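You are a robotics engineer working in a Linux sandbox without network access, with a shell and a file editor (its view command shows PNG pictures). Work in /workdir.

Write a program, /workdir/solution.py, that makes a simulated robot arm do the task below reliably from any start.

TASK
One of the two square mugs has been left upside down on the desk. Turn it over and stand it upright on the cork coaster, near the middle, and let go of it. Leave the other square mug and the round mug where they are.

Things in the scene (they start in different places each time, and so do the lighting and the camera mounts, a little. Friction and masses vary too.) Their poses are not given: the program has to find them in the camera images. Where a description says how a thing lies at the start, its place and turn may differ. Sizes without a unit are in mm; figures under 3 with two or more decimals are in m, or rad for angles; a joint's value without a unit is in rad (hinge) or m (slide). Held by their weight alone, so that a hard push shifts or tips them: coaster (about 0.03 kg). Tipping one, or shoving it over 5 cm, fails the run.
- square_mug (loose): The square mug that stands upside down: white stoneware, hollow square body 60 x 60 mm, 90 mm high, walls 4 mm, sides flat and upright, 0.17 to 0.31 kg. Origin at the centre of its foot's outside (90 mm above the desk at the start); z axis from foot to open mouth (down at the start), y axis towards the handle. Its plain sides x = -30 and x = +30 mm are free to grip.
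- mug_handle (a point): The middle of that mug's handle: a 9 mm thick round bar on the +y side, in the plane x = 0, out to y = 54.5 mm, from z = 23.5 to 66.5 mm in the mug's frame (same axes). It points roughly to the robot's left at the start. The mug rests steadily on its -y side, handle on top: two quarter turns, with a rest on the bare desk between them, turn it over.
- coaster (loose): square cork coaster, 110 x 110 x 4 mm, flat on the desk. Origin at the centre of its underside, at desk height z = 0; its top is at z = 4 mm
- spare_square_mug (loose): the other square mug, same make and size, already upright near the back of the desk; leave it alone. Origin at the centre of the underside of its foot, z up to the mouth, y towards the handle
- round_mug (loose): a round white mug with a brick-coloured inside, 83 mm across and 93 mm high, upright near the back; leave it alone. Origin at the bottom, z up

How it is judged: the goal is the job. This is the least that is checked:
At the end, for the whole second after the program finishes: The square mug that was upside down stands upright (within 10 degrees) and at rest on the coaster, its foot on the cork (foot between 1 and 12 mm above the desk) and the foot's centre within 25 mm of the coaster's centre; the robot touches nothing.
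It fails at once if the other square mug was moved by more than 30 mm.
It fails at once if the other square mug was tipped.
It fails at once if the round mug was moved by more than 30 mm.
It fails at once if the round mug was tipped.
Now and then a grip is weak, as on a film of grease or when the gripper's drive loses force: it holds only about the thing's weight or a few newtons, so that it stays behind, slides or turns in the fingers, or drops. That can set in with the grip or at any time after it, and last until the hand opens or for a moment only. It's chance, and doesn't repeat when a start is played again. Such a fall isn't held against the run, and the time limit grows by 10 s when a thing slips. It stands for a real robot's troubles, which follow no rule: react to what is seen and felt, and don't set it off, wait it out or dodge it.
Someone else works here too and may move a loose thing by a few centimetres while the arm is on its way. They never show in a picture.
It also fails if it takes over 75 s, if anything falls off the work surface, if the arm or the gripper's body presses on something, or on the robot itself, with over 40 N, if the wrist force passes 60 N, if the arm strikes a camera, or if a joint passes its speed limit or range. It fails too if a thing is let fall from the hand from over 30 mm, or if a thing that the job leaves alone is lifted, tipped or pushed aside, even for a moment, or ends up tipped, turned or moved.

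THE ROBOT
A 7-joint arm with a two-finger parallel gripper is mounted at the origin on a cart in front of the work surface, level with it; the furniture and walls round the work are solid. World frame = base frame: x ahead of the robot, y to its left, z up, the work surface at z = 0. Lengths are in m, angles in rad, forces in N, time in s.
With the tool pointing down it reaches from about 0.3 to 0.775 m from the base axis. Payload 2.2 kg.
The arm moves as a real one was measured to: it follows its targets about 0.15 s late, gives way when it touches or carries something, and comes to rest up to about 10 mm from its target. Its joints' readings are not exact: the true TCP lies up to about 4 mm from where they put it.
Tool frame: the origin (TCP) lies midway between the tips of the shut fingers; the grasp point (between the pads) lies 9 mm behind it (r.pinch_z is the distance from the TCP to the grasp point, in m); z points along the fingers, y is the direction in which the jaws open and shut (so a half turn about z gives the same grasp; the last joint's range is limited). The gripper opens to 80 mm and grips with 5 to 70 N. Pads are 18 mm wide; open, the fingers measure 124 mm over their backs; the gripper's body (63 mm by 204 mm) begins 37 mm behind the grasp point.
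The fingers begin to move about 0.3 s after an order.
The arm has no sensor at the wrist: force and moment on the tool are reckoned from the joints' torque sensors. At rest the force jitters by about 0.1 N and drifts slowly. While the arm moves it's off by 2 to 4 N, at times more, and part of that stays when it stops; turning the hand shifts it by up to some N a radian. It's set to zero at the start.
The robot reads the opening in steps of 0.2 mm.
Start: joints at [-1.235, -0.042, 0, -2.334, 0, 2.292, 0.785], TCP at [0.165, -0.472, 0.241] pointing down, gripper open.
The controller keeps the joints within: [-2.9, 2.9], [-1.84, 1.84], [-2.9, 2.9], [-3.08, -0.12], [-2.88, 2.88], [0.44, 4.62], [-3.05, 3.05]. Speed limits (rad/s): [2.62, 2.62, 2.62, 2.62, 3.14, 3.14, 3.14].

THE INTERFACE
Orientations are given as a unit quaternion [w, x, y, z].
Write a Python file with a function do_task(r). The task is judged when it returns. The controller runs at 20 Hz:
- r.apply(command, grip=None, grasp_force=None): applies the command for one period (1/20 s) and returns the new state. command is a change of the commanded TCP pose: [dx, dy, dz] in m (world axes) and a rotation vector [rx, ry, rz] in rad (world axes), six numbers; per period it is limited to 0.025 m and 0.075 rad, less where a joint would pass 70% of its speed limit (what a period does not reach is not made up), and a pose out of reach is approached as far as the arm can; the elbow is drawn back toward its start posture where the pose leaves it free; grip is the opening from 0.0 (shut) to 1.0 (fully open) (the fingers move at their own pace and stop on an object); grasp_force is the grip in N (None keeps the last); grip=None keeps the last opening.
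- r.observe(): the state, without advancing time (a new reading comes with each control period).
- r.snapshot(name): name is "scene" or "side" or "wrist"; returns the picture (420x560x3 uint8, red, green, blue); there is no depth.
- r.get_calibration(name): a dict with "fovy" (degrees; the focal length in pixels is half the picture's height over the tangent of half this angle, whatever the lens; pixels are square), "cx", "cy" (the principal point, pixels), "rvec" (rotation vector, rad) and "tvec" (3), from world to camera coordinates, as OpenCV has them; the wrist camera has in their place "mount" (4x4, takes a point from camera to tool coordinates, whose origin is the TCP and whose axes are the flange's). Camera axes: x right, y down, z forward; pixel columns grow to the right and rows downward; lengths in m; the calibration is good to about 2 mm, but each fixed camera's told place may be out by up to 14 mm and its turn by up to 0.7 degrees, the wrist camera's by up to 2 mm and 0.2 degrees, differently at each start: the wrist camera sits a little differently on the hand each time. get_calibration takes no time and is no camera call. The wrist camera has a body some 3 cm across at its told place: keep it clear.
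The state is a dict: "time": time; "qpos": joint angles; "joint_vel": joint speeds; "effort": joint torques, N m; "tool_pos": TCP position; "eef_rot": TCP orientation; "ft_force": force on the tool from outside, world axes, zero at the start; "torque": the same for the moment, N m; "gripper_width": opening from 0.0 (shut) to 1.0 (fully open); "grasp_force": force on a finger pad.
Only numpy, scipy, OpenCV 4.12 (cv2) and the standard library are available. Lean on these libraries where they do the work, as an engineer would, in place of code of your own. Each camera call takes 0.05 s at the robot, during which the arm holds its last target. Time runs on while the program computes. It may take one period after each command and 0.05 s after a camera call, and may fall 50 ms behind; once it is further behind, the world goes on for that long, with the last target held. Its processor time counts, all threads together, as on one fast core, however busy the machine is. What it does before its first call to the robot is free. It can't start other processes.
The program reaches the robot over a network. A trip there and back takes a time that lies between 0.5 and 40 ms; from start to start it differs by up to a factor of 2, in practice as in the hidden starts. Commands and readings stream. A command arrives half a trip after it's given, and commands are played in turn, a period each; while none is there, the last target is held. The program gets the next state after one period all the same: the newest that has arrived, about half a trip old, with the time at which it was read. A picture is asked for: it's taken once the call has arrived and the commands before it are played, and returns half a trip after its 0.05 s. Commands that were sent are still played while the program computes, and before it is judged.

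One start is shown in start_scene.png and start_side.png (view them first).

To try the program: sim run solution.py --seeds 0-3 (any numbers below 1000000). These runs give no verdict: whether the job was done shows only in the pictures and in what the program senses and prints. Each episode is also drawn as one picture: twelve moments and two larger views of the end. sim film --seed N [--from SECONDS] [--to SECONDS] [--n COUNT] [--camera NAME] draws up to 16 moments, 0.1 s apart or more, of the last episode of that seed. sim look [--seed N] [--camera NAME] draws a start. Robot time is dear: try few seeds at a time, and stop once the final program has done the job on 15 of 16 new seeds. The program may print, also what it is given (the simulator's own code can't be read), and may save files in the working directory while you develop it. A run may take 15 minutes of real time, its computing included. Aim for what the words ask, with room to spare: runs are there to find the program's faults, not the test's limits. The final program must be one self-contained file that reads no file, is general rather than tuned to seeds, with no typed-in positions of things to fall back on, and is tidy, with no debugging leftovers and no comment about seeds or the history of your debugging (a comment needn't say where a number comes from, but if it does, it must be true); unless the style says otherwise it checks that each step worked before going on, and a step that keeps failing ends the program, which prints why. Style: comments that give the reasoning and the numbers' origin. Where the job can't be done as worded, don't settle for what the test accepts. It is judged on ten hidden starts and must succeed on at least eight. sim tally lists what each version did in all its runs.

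View /workdir/start_scene.png

View /workdir/start_side.png

```bash
cd /workdir; ls -la; sim --help; sim run --help; sim look --help; sim film --help; python3 -V; nproc
```

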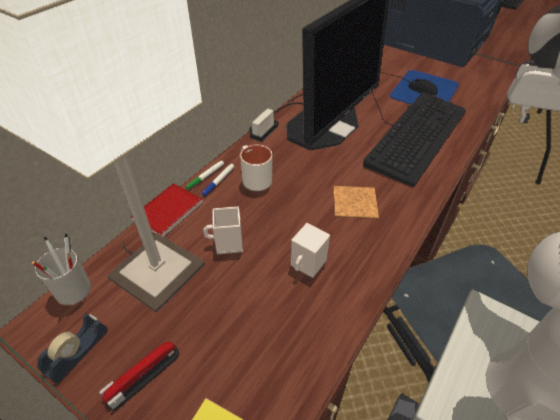

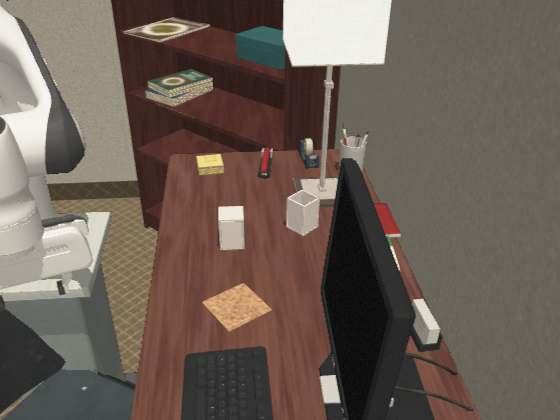

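```text
total 688
drwxr-xr-x  3 agent agent   4096 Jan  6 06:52 .
drwxr-xr-x 23 root  root    4096 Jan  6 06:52 ..
drwxr-xr-x  2 agent agent   4096 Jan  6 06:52 pics
-rw-r--r--  1 agent agent 355736 Jan  1  1970 start_scene.png
-rw-r--r--  1 agent agent 334912 Jan  1  1970 start_side.png
usage: sim [-h] {run,look,film,tally} ...

positional arguments:
  {run,look,film,tally}

options:
  -h, --help            show this help message and exit
usage: sim run [-h] [--seeds SEEDS] [--film] program

positional arguments:
  program

options:
  -h, --help     show this help message and exit
  --seeds SEEDS
  --film
usage: sim look [-h] [--seed SEED] [--camera CAMERA]

options:
  -h, --help       show this help message and exit
  --seed SEED
  --camera CAMERA
usage: sim film [-h] [--seed SEED] [--from START] [--to STOP] [--n N]
                [--camera CAMERA]

options:
  -h, --help       show this help message and exit
  --seed SEED
  --from START
  --to STOP
  --n N
  --camera CAMERA
Python 3.13.15
4
```

```bash
cd /workdir; for s in 1 2 3; do sim look --seed $s; done; sim look --seed 1 --camera wrist; ls pics; sim tally; python3 -c "import cv2,scipy,numpy;print(cv2.__version__,scipy.__version__,numpy.__version__)"; pip list 2>/dev/null
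```

```text
picture: /workdir/pics/look_1.png
picture: /workdir/pics/look_2.png
picture: /workdir/pics/look_3.png
picture: /workdir/pics/look_4.png
look_1.png
look_2.png
look_3.png
look_4.png
no runs yet
4.12.0 1.16.1 2.3.5
```

View /workdir/pics/look_1.png

View /workdir/pics/look_2.png

View /workdir/pics/look_3.png

View /workdir/pics/look_4.png

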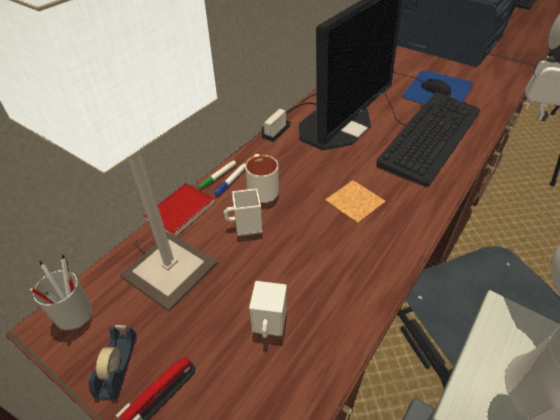

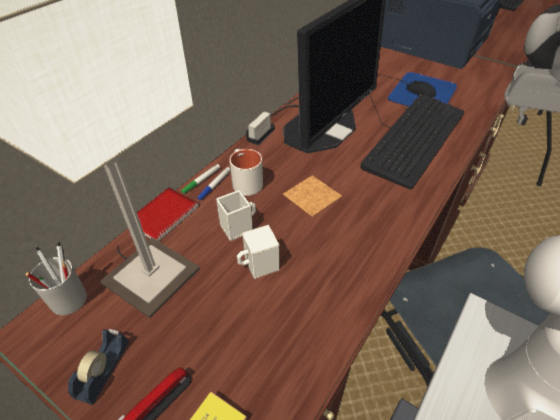

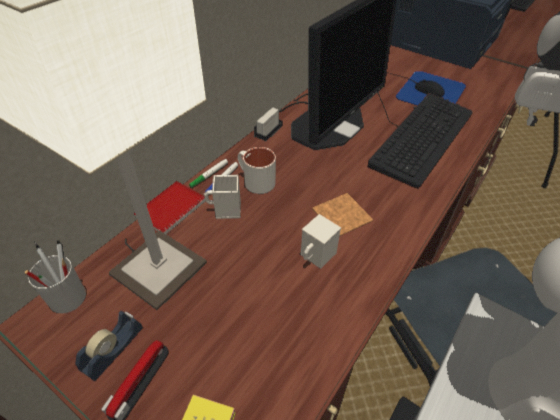

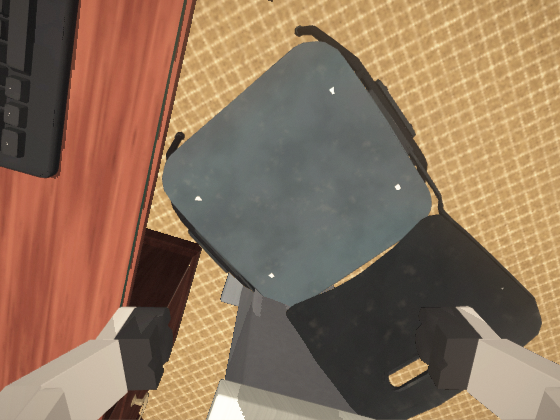

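```bash
cd /workdir; mkdir -p dev data; cat > dev/probe0.py <<'E'
import numpy as np, pickle, cv2, time, os
def do_task(r):
    s=r.observe(); print(s, r.pinch_z, [a for a in dir(r) if not a.startswith('_')])
    cal={n:r.get_calibration(n) for n in ("scene","side","wrist")}
    print(cal)
    im={n:r.snapshot(n) for n in cal}
    k=len([f for f in os.listdir('/workdir/data') if f.startswith('p0_')])
    pickle.dump((s,cal,im),open('/workdir/data/p0_%d.pkl'%k,'wb'))
E
sim run dev/probe0.py --seeds 0-0; ls data pics
```

```text
seed 0: ran (1.48 s)
  peaks (forces smoothed over 0.04 s; joint_speed as a share of its limit): {'wrist_N': 0.06, 'joint_speed': 0.0}
  printed:
    {'time': 0.0, 'qpos': array([-1.23510663e+00, -4.23429695e-02,  1.12453866e-04, -2.33600660e+00,
           -2.04164234e-07,  2.29226674e+00,  7.85412303e-01]), 'joint_vel': array([-6.52860116e-04,  5.80740733e-04, -6.65652615e-04,  1.03857410e-03,
            4.09503687e-04,  6.34010016e-04,  1.36643925e-05]), 'effort': array([-3.91791303e-03, -2.66361185e+01, -3.97802268e-02,  2.11255889e+01,
            4.70976269e-01,  2.38591922e+00,  6.98146130e-03]), 'tool_pos': array([ 0.16452769, -0.47139961,  0.24072359]), 'eef_rot': array([-4.02391447e-04,  8.15325569e-01, -5.79002357e-01, -5.70891242e-04]), 'ft_force': array([0., 0., 0.]), 'torque': array([-0.00272765, -0.00176434, -0.00410281]), 'grasp_force': 0.0, 'gripper_width': 1.0002981366459627} 0.0088 ['IKError', 'apply', 'get_calibration', 'observe', 'pinch_z', 'snapshot']
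    {'scene': {'fovy': 53.02321837818824, 'cx': 283.3507717853912, 'cy': 211.8989651775224, 'rvec': array([ 0.73307994, -2.63042167,  1.04440236]), 'tvec': array([0.43709006, 0.29838944, 0.75464332])}, 'side': {'fovy': 41.41911917215521, 'cx': 273.1036334655583, 'cy': 214.58166410839485, 'rvec': array([ 2.15821573, -0.13855915,  0.03856665]), 'tvec': array([-0.56621945,  0.08416415,  1.35328483])}, 'wrist': {'fovy': 63.9154717753245, 'cx': 274.4306449177413, 'cy': 210.39106198574964, 'mount': array([[-1.92608278e-04, -9.45909198e-01, -3.24431428e-01,
             7.02905167e-02],
           [ 9.99999829e-01, -3.61384602e-04,  4.59970156e-04,
            -9.72149247e-03],
           [-5.52334524e-04, -3.24431284e-01,  9.45909106e-01,
            -9.17170785e-02],
           [ 0.00000000e+00,  0.00000000e+00,  0.00000000e+00,
             1.00000000e+00]])}}
1 run
data:
p0_0.pkl

pics:
look_1.png
look_2.png
look_3.png
look_4.png
```

```bash
cd /workdir; cat > dev/a.py <<'E'
import numpy as np, pickle, cv2
from scipy.spatial.transform import Rotation as R
np.set_printoptions(precision=3,suppress=True)
s,cal,im=pickle.load(open('data/p0_0.pkl','rb'))
for n in ('scene','side'):
    c=cal[n];Rm=R.from_rotvec(c['rvec']).as_matrix();print(n,-Rm.T@c['tvec'],Rm[2])
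    f=210/np.tan(np.radians(c['fovy']/2))
    # ortho map x 0.2..1.1, y -0.7..0.8
    xs=np.arange(1.1,0.1,-0.00125);ys=np.arange(0.8,-0.7,-0.00125)
    X,Y=np.meshgrid(xs,ys,indexing='ij');P=np.stack([X,Y,0*X],-1)@Rm.T+c['tvec']
    u=(f*P[...,0]/P[...,2]+c['cx']).astype('f');v=(f*P[...,1]/P[...,2]+c['cy']).astype('f')
    o=cv2.remap(im[n][...,::-1].copy(),u,v,cv2.INTER_LINEAR)
    for x in np.arange(0.2,1.1,0.1):
        i=int((1.1-x)/0.00125);cv2.line(o,(0,i),(1200,i),(0,255,0),1);cv2.putText(o,'%.1f'%x,(0,i),0,0.5,(255,255,0))
    for y in np.arange(-0.6,0.8,0.1):
        i=int((0.8-y)/0.00125);cv2.line(o,(i,0),(i,800),(0,255,0),1);cv2.putText(o,'%.1f'%y,(i,12),0,0.5,(255,255,0))
    cv2.imwrite('pics/o_%s.png'%n,o)
print(R.from_quat(s['eef_rot'],scalar_first=True).as_matrix())
E
python3 dev/a.py
```

View /workdir/pics/o_scene.png

View /workdir/pics/o_side.png

```text
scene [0.202 0.481 0.76 ] [ 0.372 -0.581 -0.724]
side [ 0.46  -1.136  0.81 ] [ 0.081  0.826 -0.558]
[[ 0.33  -0.944 -0.   ]
 [-0.944 -0.33   0.001]
 [-0.001  0.    -1.   ]]
```

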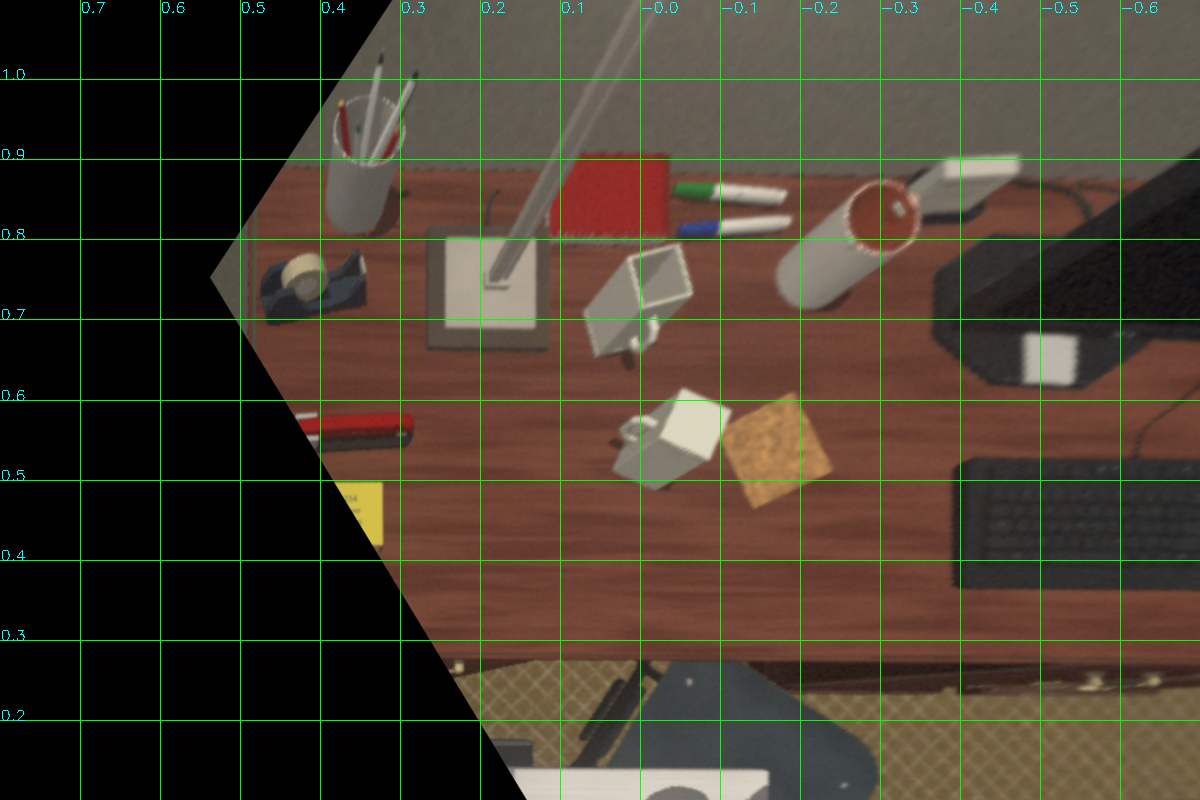

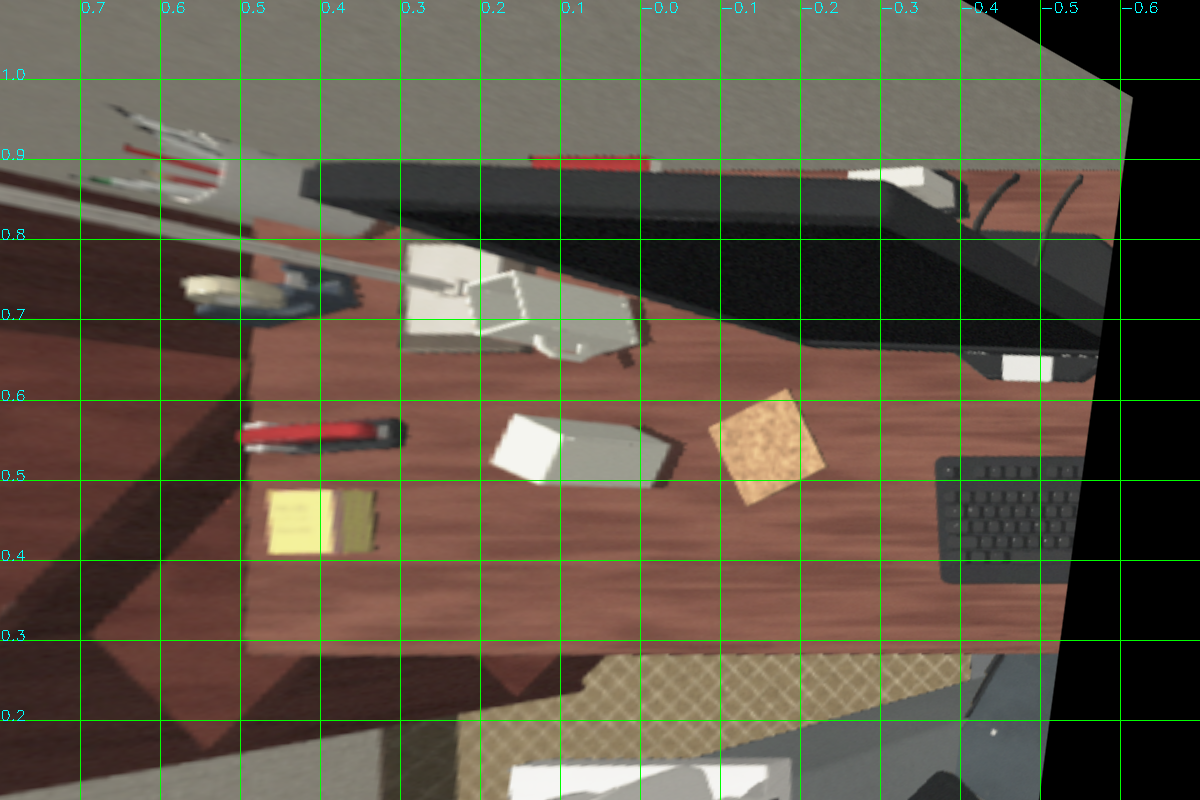

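```bash
cd /workdir; for s in $(seq 10 33); do sim look --seed $s >/dev/null; done; ls pics | head -40; cat > dev/b.py <<'E'
import numpy as np, pickle, cv2
ims=[cv2.imread('pics/look_%d.png'%i)[120:380,130:430] for i in range(5,29)]
cv2.imwrite('pics/m.png',np.vstack([np.hstack(ims[i*6:i*6+6]) for i in range(4)]))
s,cal,im=pickle.load(open('data/p0_0.pkl','rb'))
cv2.imwrite('pics/m2.png',np.hstack([cv2.resize(im[n][...,::-1],None,fx=2,fy=2,interpolation=cv2.INTER_CUBIC) for n in ('scene','side')]))
E
python3 dev/b.py
```

View /workdir/pics/m.png

View /workdir/pics/m2.png

```text
look_1.png
look_10.png
look_11.png
look_12.png
look_13.png
look_14.png
look_15.png
look_16.png
look_17.png
look_18.png
look_19.png
look_2.png
look_20.png
look_21.png
look_22.png
look_23.png
look_24.png
look_25.png
look_26.png
look_27.png
look_28.png
look_3.png
look_4.png
look_5.png
look_6.png
look_7.png
look_8.png
look_9.png
o_scene.png
o_side.png
```

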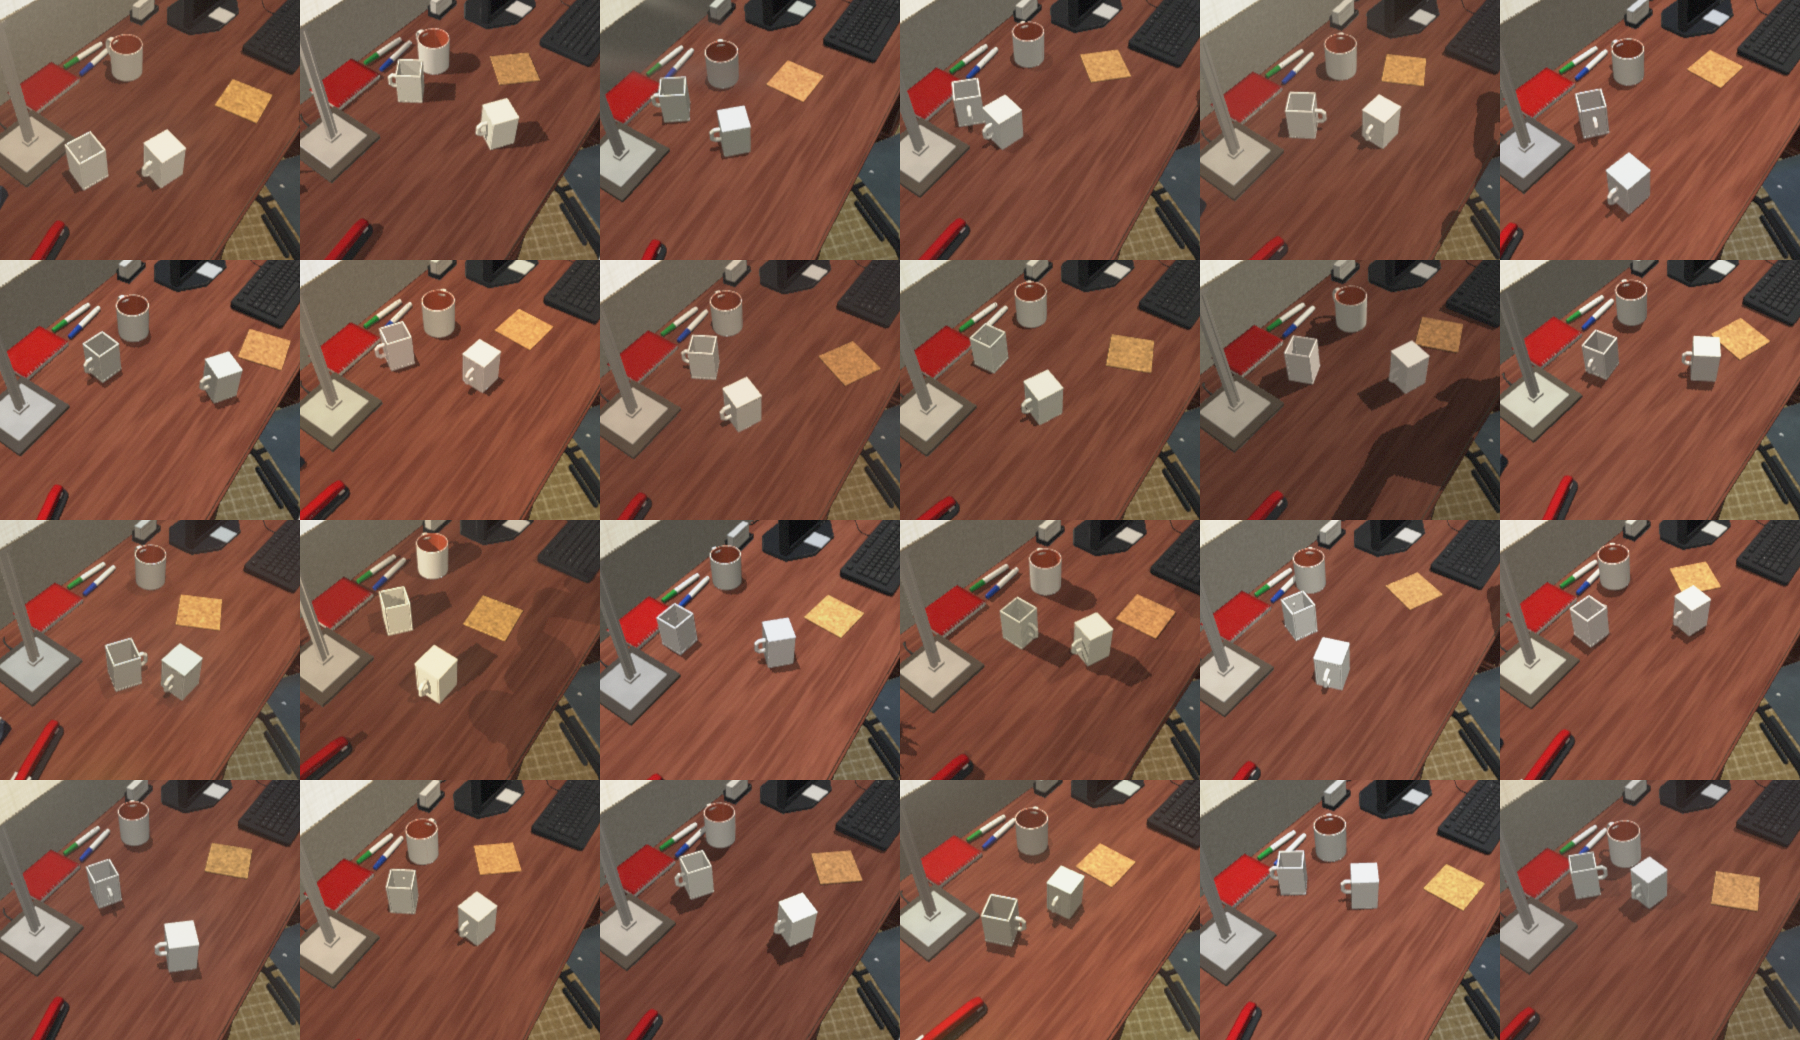

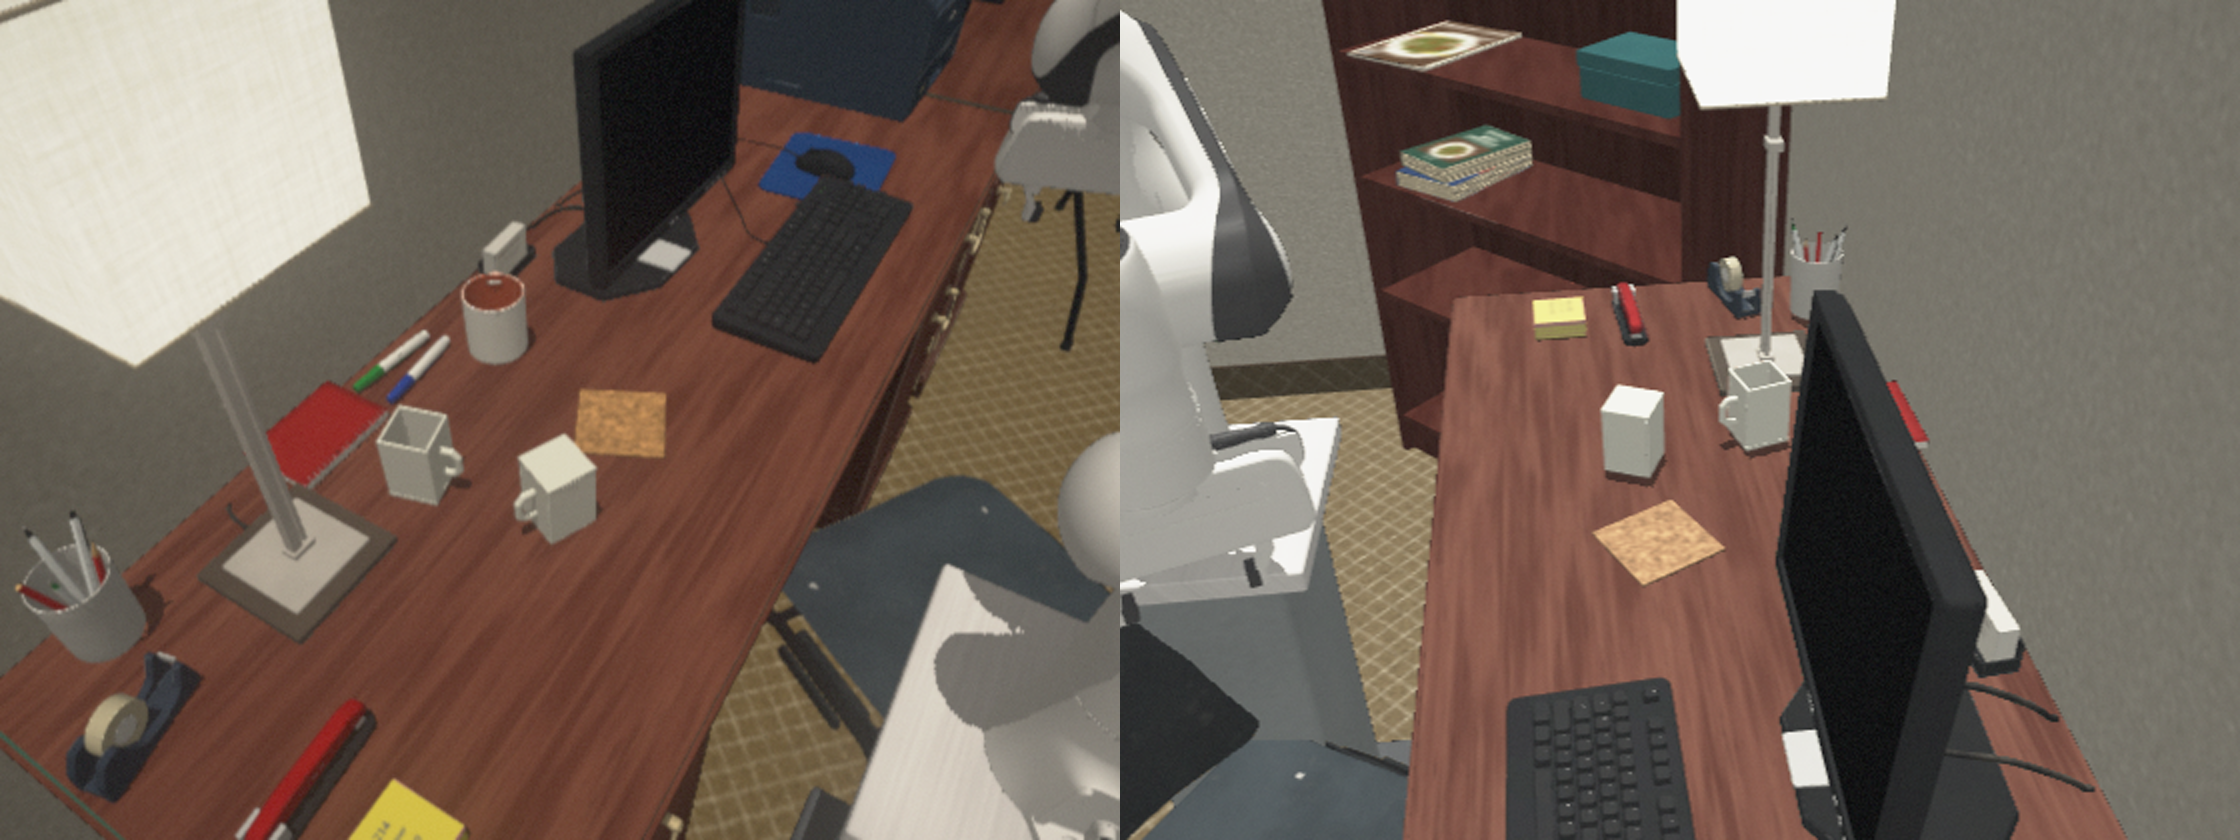

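```bash
cd /workdir; cat > dev/c.py <<'E'
import numpy as np, pickle, cv2
from scipy.spatial.transform import Rotation as R
np.set_printoptions(precision=4,suppress=True)
s,cal,im=pickle.load(open('data/p0_0.pkl','rb'))
def ray(n,u,v):
    c=cal[n];Rm=R.from_rotvec(c['rvec']).as_matrix();f=210/np.tan(np.radians(c['fovy']/2))
    d=Rm.T@np.array([(u-c['cx'])/f,(v-c['cy'])/f,1]);return -Rm.T@c['tvec'],d/np.linalg.norm(d)
def tri(a,b):
    A=0;B=0;rs=[ray('scene',a[0]/2,a[1]/2),ray('side',(b[0]-1120)/2,b[1]/2)]
    for o,d in rs: M=np.eye(3)-np.outer(d,d);A=A+M;B=B+M@o
    p=np.linalg.solve(A,B);return p,[np.linalg.norm(np.cross(p-o,d)) for o,d in rs]
print('shade',tri((370,204),(1702,107)))
print('mon top',tri((590,62),(1815,294)),tri((607,285),(1795,470)),tri((735,160),(1880,840)))
def onz(n,u,v,z):
    o,d=ray(n,u,v);return o+d*(z-o[2])/d[2]
p=tri((370,204),(1702,107))[0]
print(onz('scene',68,183,p[2]),onz('side',(1886-1120)/2,48,p[2]))
DH=[(0,.333,0),(0,0,-np.pi/2),(0,.316,np.pi/2),(.0825,0,np.pi/2),(-.0825,.384,-np.pi/2),(0,0,np.pi/2),(.088,0,np.pi/2)]
T=np.eye(4)
for (a,d,al),q in zip(DH,s['qpos']):
    ca,sa,c,sn=np.cos(al),np.sin(al),np.cos(q),np.sin(q)
    T=T@np.array([[c,-sn,0,a],[sn*ca,c*ca,-sa,-d*sa],[sn*sa,c*sa,ca,d*ca],[0,0,0,1]])
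Tt=np.eye(4);Tt[:3,:3]=R.from_quat(s['eef_rot'],scalar_first=True).as_matrix();Tt[:3,3]=s['tool_pos']
print(np.linalg.inv(T)@Tt)
E
python3 dev/c.py
```

```text
shade (array([0.6299, 0.0831, 0.4147]), [np.float64(0.0010897763545490659), np.float64(0.0010897763545488325)])
mon top (array([ 0.6682, -0.3067,  0.3718]), [np.float64(0.004972283622790986), np.float64(0.004972283622790957)]) (array([ 0.6434, -0.2569,  0.1357]), [np.float64(0.035449472534229094), np.float64(0.03544947253422929)]) (array([ 0.6328, -0.6575,  0.1046]), [np.float64(0.021939973111433583), np.float64(0.02193997311143361)])
[0.6324 0.297  0.4147] [0.8414 0.0842 0.4147]
[[ 0.7071  0.7071 -0.     -0.    ]
 [-0.7071  0.7071 -0.     -0.    ]
 [-0.      0.      1.      0.2192]
 [ 0.      0.      0.      1.    ]]
```

```bash
cd /workdir; cat >> dev/c.py <<'E'
a=np.array([onz('scene',u/2,v/2,.09) for u,v in [(519,458),(563,434),(596,456),(551,484)]]);print(a,a.mean(0))
a=np.array([onz('side',(u-1120)/2,v/2,.09) for u,v in [(1617,385),(1663,391),(1648,416),(1602,409)]]);print(a,a.mean(0))
E
python3 dev/c.py | tail -8
cat > dev/probe1.py <<'E'
import numpy as np, pickle, cv2, time, os
from scipy.spatial.transform import Rotation as R
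np.set_printoptions(precision=4,suppress=True)
def do_task(r):
    log=[];shots=[]
    s=r.observe(); C=dict(p=s['tool_pos'].copy(),R=R.from_quat(s['eef_rot'],scalar_first=True))
    cal={n:r.get_calibration(n) for n in ("scene","side","wrist")}
    def step(p,Q,**k):
        s=r.apply(np.r_[p-C['p'],(Q*C['R'].inv()).as_rotvec()],**k);C['p']=p;C['R']=Q;log.append((s,p,Q.as_matrix()));return s
    def move(p,Q,T):
        p0,Q0=C['p'],C['R'];w=(Q*Q0.inv()).as_rotvec();n=int(T*20)
        for i in range(1,n+1):
            t=i/n;u=t*t*(3-2*t);step(p0+u*(p-p0),R.from_rotvec(u*w)*Q0)
    def hold(n,**k):
        for i in range(n): s=step(C['p'],C['R'],**k)
        return s
    def shot(tag):
        s=hold(12);print(tag,s['time'],s['tool_pos']-C['p'],np.degrees((R.from_quat(s['eef_rot'],scalar_first=True)*C['R'].inv()).as_rotvec()),s['qpos'],s['ft_force'],s['gripper_width'],s['grasp_force'])
        shots.append((tag,s,{n:r.snapshot(n) for n in cal}))
    def ori(yaw,tilt): return R.from_euler('z',yaw,degrees=True)*R.from_euler('x',tilt,degrees=True)*R.from_matrix([[0,1,0],[1,0,0],[0,0,-1]])
    shots.append(('start',s,{n:r.snapshot(n) for n in cal}))
    move(np.array([.42,-.1,.27]),ori(-70,0),2.2);shot('s1')
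    move(np.array([.46,.05,.26]),ori(0,0),1.6);shot('s2')
    m=np.array([.526,-.006,.0]);yaw=-27
    Z=R.from_euler('z',yaw,degrees=True)
    g=m+Z.apply([0,.012,.068]);Q=ori(yaw,-45);z=Q.apply([0,0,1])
    move(g-.10*z,Q,1.8);shot('pre10')
    move(g-.045*z,Q,.8);shot('pre5')
    e=C['p']-log[-1][0]['tool_pos']
    move(g+.0088*z+e,Q,1.2);shot('at')
    hold(20,grip=0.,grasp_force=50);shot('closed')
    move(C['p']+[0,0,.04],Q,.8);shot('lift')
    p=np.array([.45,.03,.10])
    move((p+C['p'])/2,ori(yaw/2,0),1.2);shot('mid')
    move(p,ori(0,45),1.2);shot('turned')
    f0=log[-1][0]['ft_force']
    for i in range(80):
        s=step(C['p']-[0,0,.0015],C['R'])
        if i%2==0: print(s['tool_pos'],C['p'][2],s['ft_force']-f0)
        if s['ft_force'][2]-f0[2]>8:break
    shot('down')
    hold(16,grip=1.);shot('open')
    move(C['p']-.08*C['R'].apply([0,0,1]),C['R'],1.);shot('back')
    move(np.array([.45,.05,.22]),ori(0,0),1.2);shot('over')
    Q=ori(0,-45)
    move(np.array([.45,.06,.045])-.09*Q.apply([0,0,1]),Q,1.4);shot('pre')
    pickle.dump((cal,log,shots),open('/workdir/data/p1.pkl','wb'))
E
```

```text
[[ 0.5631  0.0119  0.09  ]
 [ 0.5412 -0.0413  0.09  ]
 [ 0.4944 -0.0321  0.09  ]
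 [ 0.5149  0.0247  0.09  ]] [ 0.5284 -0.0092  0.09  ]
[[ 0.5154  0.0371  0.09  ]
 [ 0.5701  0.0143  0.09  ]
 [ 0.5463 -0.0385  0.09  ]
 [ 0.4933 -0.0148  0.09  ]] [ 0.5313 -0.0005  0.09  ]
```

```bash
cd /workdir; sed -i 's/m=np.array(\[.526,-.006,.0\]);yaw=-27/m=np.array([.530,-.005,.0]);yaw=-22/; s/Z.apply(\[0,.012,.068\]);Q=ori(yaw,-45)/Z.apply([0,.010,.072]);Q=ori(yaw,-28)/; s/move(p,ori(0,45),1.2)/move(p,ori(0,62),1.4)/; s/p=np.array(\[.45,.03,.10\])/p=np.array([.45,.05,.075])/; s/np.array(\[.45,.06,.045\])/np.array([.45,.09,.045])/' dev/probe1.py; sim run dev/probe1.py --seeds 0-0; ls pics | grep -v look
```

```text
seed 0: ran (30.72 s)
  peaks (forces smoothed over 0.04 s; joint_speed as a share of its limit): {'wrist_N': 4.03, 'joint_speed': 0.58}
  printed:
    s1 2.9833 [-0.0002 -0.0003 -0.0008] [-0.3874 -1.2044 -0.8755] [-0.4766 -0.3064  0.2394 -2.5353  0.0906  2.2572  0.1478] [-6.5773 -4.2419 -1.3466] 1.0002981366459627 0.0
    s2 5.375 [-0.0037  0.0003  0.0002] [ 0.5757  0.0168 -1.086 ] [-0.0526 -0.1916  0.1572 -2.4462  0.0515  2.2571 -0.6974] [ -6.1494 -10.4123  -1.2598] 1.0002981366459627 0.0
    pre10 7.9667 [-0.0009  0.0005 -0.0013] [ 1.6032 -0.5539  0.5815] [ 0.187   0.3695  0.0183 -1.9868 -0.4379  2.0491  0.0574] [-4.8116 -6.9981  0.4923] 1.0002981366459627 0.0
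    pre5 9.5583 [-0.0021 -0.0003  0.0012] [ 0.5023  1.101  -0.315 ] [ 0.2355  0.4359 -0.0761 -2.0253 -0.4379  2.1288  0.0574] [-7.0552 -9.373   1.7842] 1.0002981366459627 0.0
    at 11.5417 [-0.0023  0.0001  0.0023] [ 0.5716  1.0006 -0.5753] [ 0.2628  0.5127 -0.1512 -2.0616 -0.4379  2.2533  0.0574] [-7.4876 -7.8612  0.0543] 1.0002981366459627 0.0
    closed 13.3333 [-0.0018 -0.0004  0.0027] [ 0.0814  0.7239 -0.2607] [ 0.287   0.5133 -0.1745 -2.0648 -0.4379  2.2598  0.0574] [-6.7779 -7.1598  0.1792] 0.7415652173913043 49.88608994957758
    lift 14.925 [ 0.0047 -0.0005 -0.008 ] [ 0.115  -0.9389 -0.3601] [ 0.2989  0.4539 -0.187  -2.0714 -0.4379  2.2354  0.051 ] [-5.6034 -9.238  -3.1333] 0.7415652173913043 49.892292656586505
    mid 16.9083 [ 0.0007 -0.0016 -0.0073] [-0.9623  1.4488 -0.3215] [ 0.0657  0.2889 -0.0149 -2.4002 -0.0242  2.6628 -0.5148] [-5.0025 -9.009  -5.1199] 0.7415652173913043 49.89580758585362
    turned 19.0917 [-0.0036 -0.0028 -0.007 ] [-2.6635  0.7105  0.5916] [-0.5929  0.4863  0.3557 -2.3326  1.0168  2.1104 -1.8937] [-3.6588 -9.2691 -8.7277] 0.7415652173913043 49.900340110907564
    [0.4465 0.0469 0.0681] 0.0735 [-0.5533  1.0192 -0.2107]
    [0.4465 0.0469 0.0681] 0.0705 [-0.52    1.008  -0.1331]
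    [0.4462 0.0471 0.0676] 0.06749999999999999 [0.7011 1.7045 0.9711]
    [0.4452 0.0476 0.066 ] 0.06449999999999999 [0.5853 3.2671 2.3181]
    [0.4442 0.0481 0.0636] 0.061499999999999985 [-0.1759  2.8847  3.4139]
    [0.4438 0.0483 0.061 ] 0.05849999999999998 [-0.7545  2.2956  2.0985]
    [0.4439 0.0485 0.0584] 0.05549999999999998 [-1.1671  2.6174  2.5688]
    [0.4439 0.0488 0.056 ] 0.05249999999999998 [-1.3125  3.3375  2.9634]
    [0.4439 0.0491 0.0536] 0.049499999999999975 [-1.2583  4.0813  2.8552]
    [0.4439 0.0493 0.0511] 0.04649999999999997 [-1.4311  2.1889  1.6206]
    [0.444  0.0492 0.0483] 0.04349999999999997 [-0.6339  1.9725  2.204 ]
    [0.444  0.0492 0.0453] 0.04049999999999997 [0.6368 0.8346 1.3242]
    [0.4441 0.0492 0.0423] 0.037499999999999964 [0.8232 1.2144 1.8177]
    [0.4441 0.0492 0.0393] 0.03449999999999996 [0.3604 2.3888 0.6029]
    [0.4442 0.0492 0.0363] 0.03149999999999996 [-0.0139  3.3748  3.0069]
    [0.4443 0.0491 0.0333] 0.028499999999999956 [-0.8958  1.8846  3.3165]
    [0.4444 0.049  0.0303] 0.025499999999999953 [-2.5962  2.658   0.3598]
    [0.4444 0.049  0.0275] 0.02249999999999995 [-1.5346  2.3762  4.8357]
    down 21.6833 [-0.0046 -0.0005  0.0055] [-0.1748  0.5059  0.4114] [-0.6193  0.631   0.3693 -2.2776  1.0168  2.1435 -1.9621] [-6.4332 -6.5603 -1.6302] 0.7415652173913043 49.87760391566553
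    open 23.275 [-0.0023  0.0001  0.0034] [-0.0561  0.3325 -0.1252] [-0.64    0.6437  0.3908 -2.2746  1.0168  2.1595 -1.9621] [-5.2357 -5.9701 -4.5867] 1.0002981366459627 0.0
    back 25.0583 [ 0.0029  0.0001 -0.0055] [-0.704  -1.204  -0.5587] [-0.7595  0.5871  0.3682 -2.2366  0.8889  2.0568 -1.9244] [-6.138  -4.2653 -4.9532] 1.0002981366459627 0.0
    over 27.0417 [ 0.0023  0.0005 -0.0008] [ 0.9949 -0.1574  0.4254] [-0.3201 -0.1447  0.4286 -2.5051  0.1111  2.3747 -0.7682] [ -4.2296 -10.5313  -1.613 ] 1.0002981366459627 0.0
    pre 29.2333 [ 0.0003 -0.0011 -0.0034] [ 0.9253 -0.0804  0.4157] [ 0.3268  0.4077  0.2353 -2.1624 -0.7881  1.9356  0.3051] [-5.9844 -9.7216  2.1948] 1.0002981366459627 0.0
seed 0 drawn, picture: /workdir/pics/film_2_0.png
1 run
film_2_0.png
m.png
m2.png
o_scene.png
o_side.png
```

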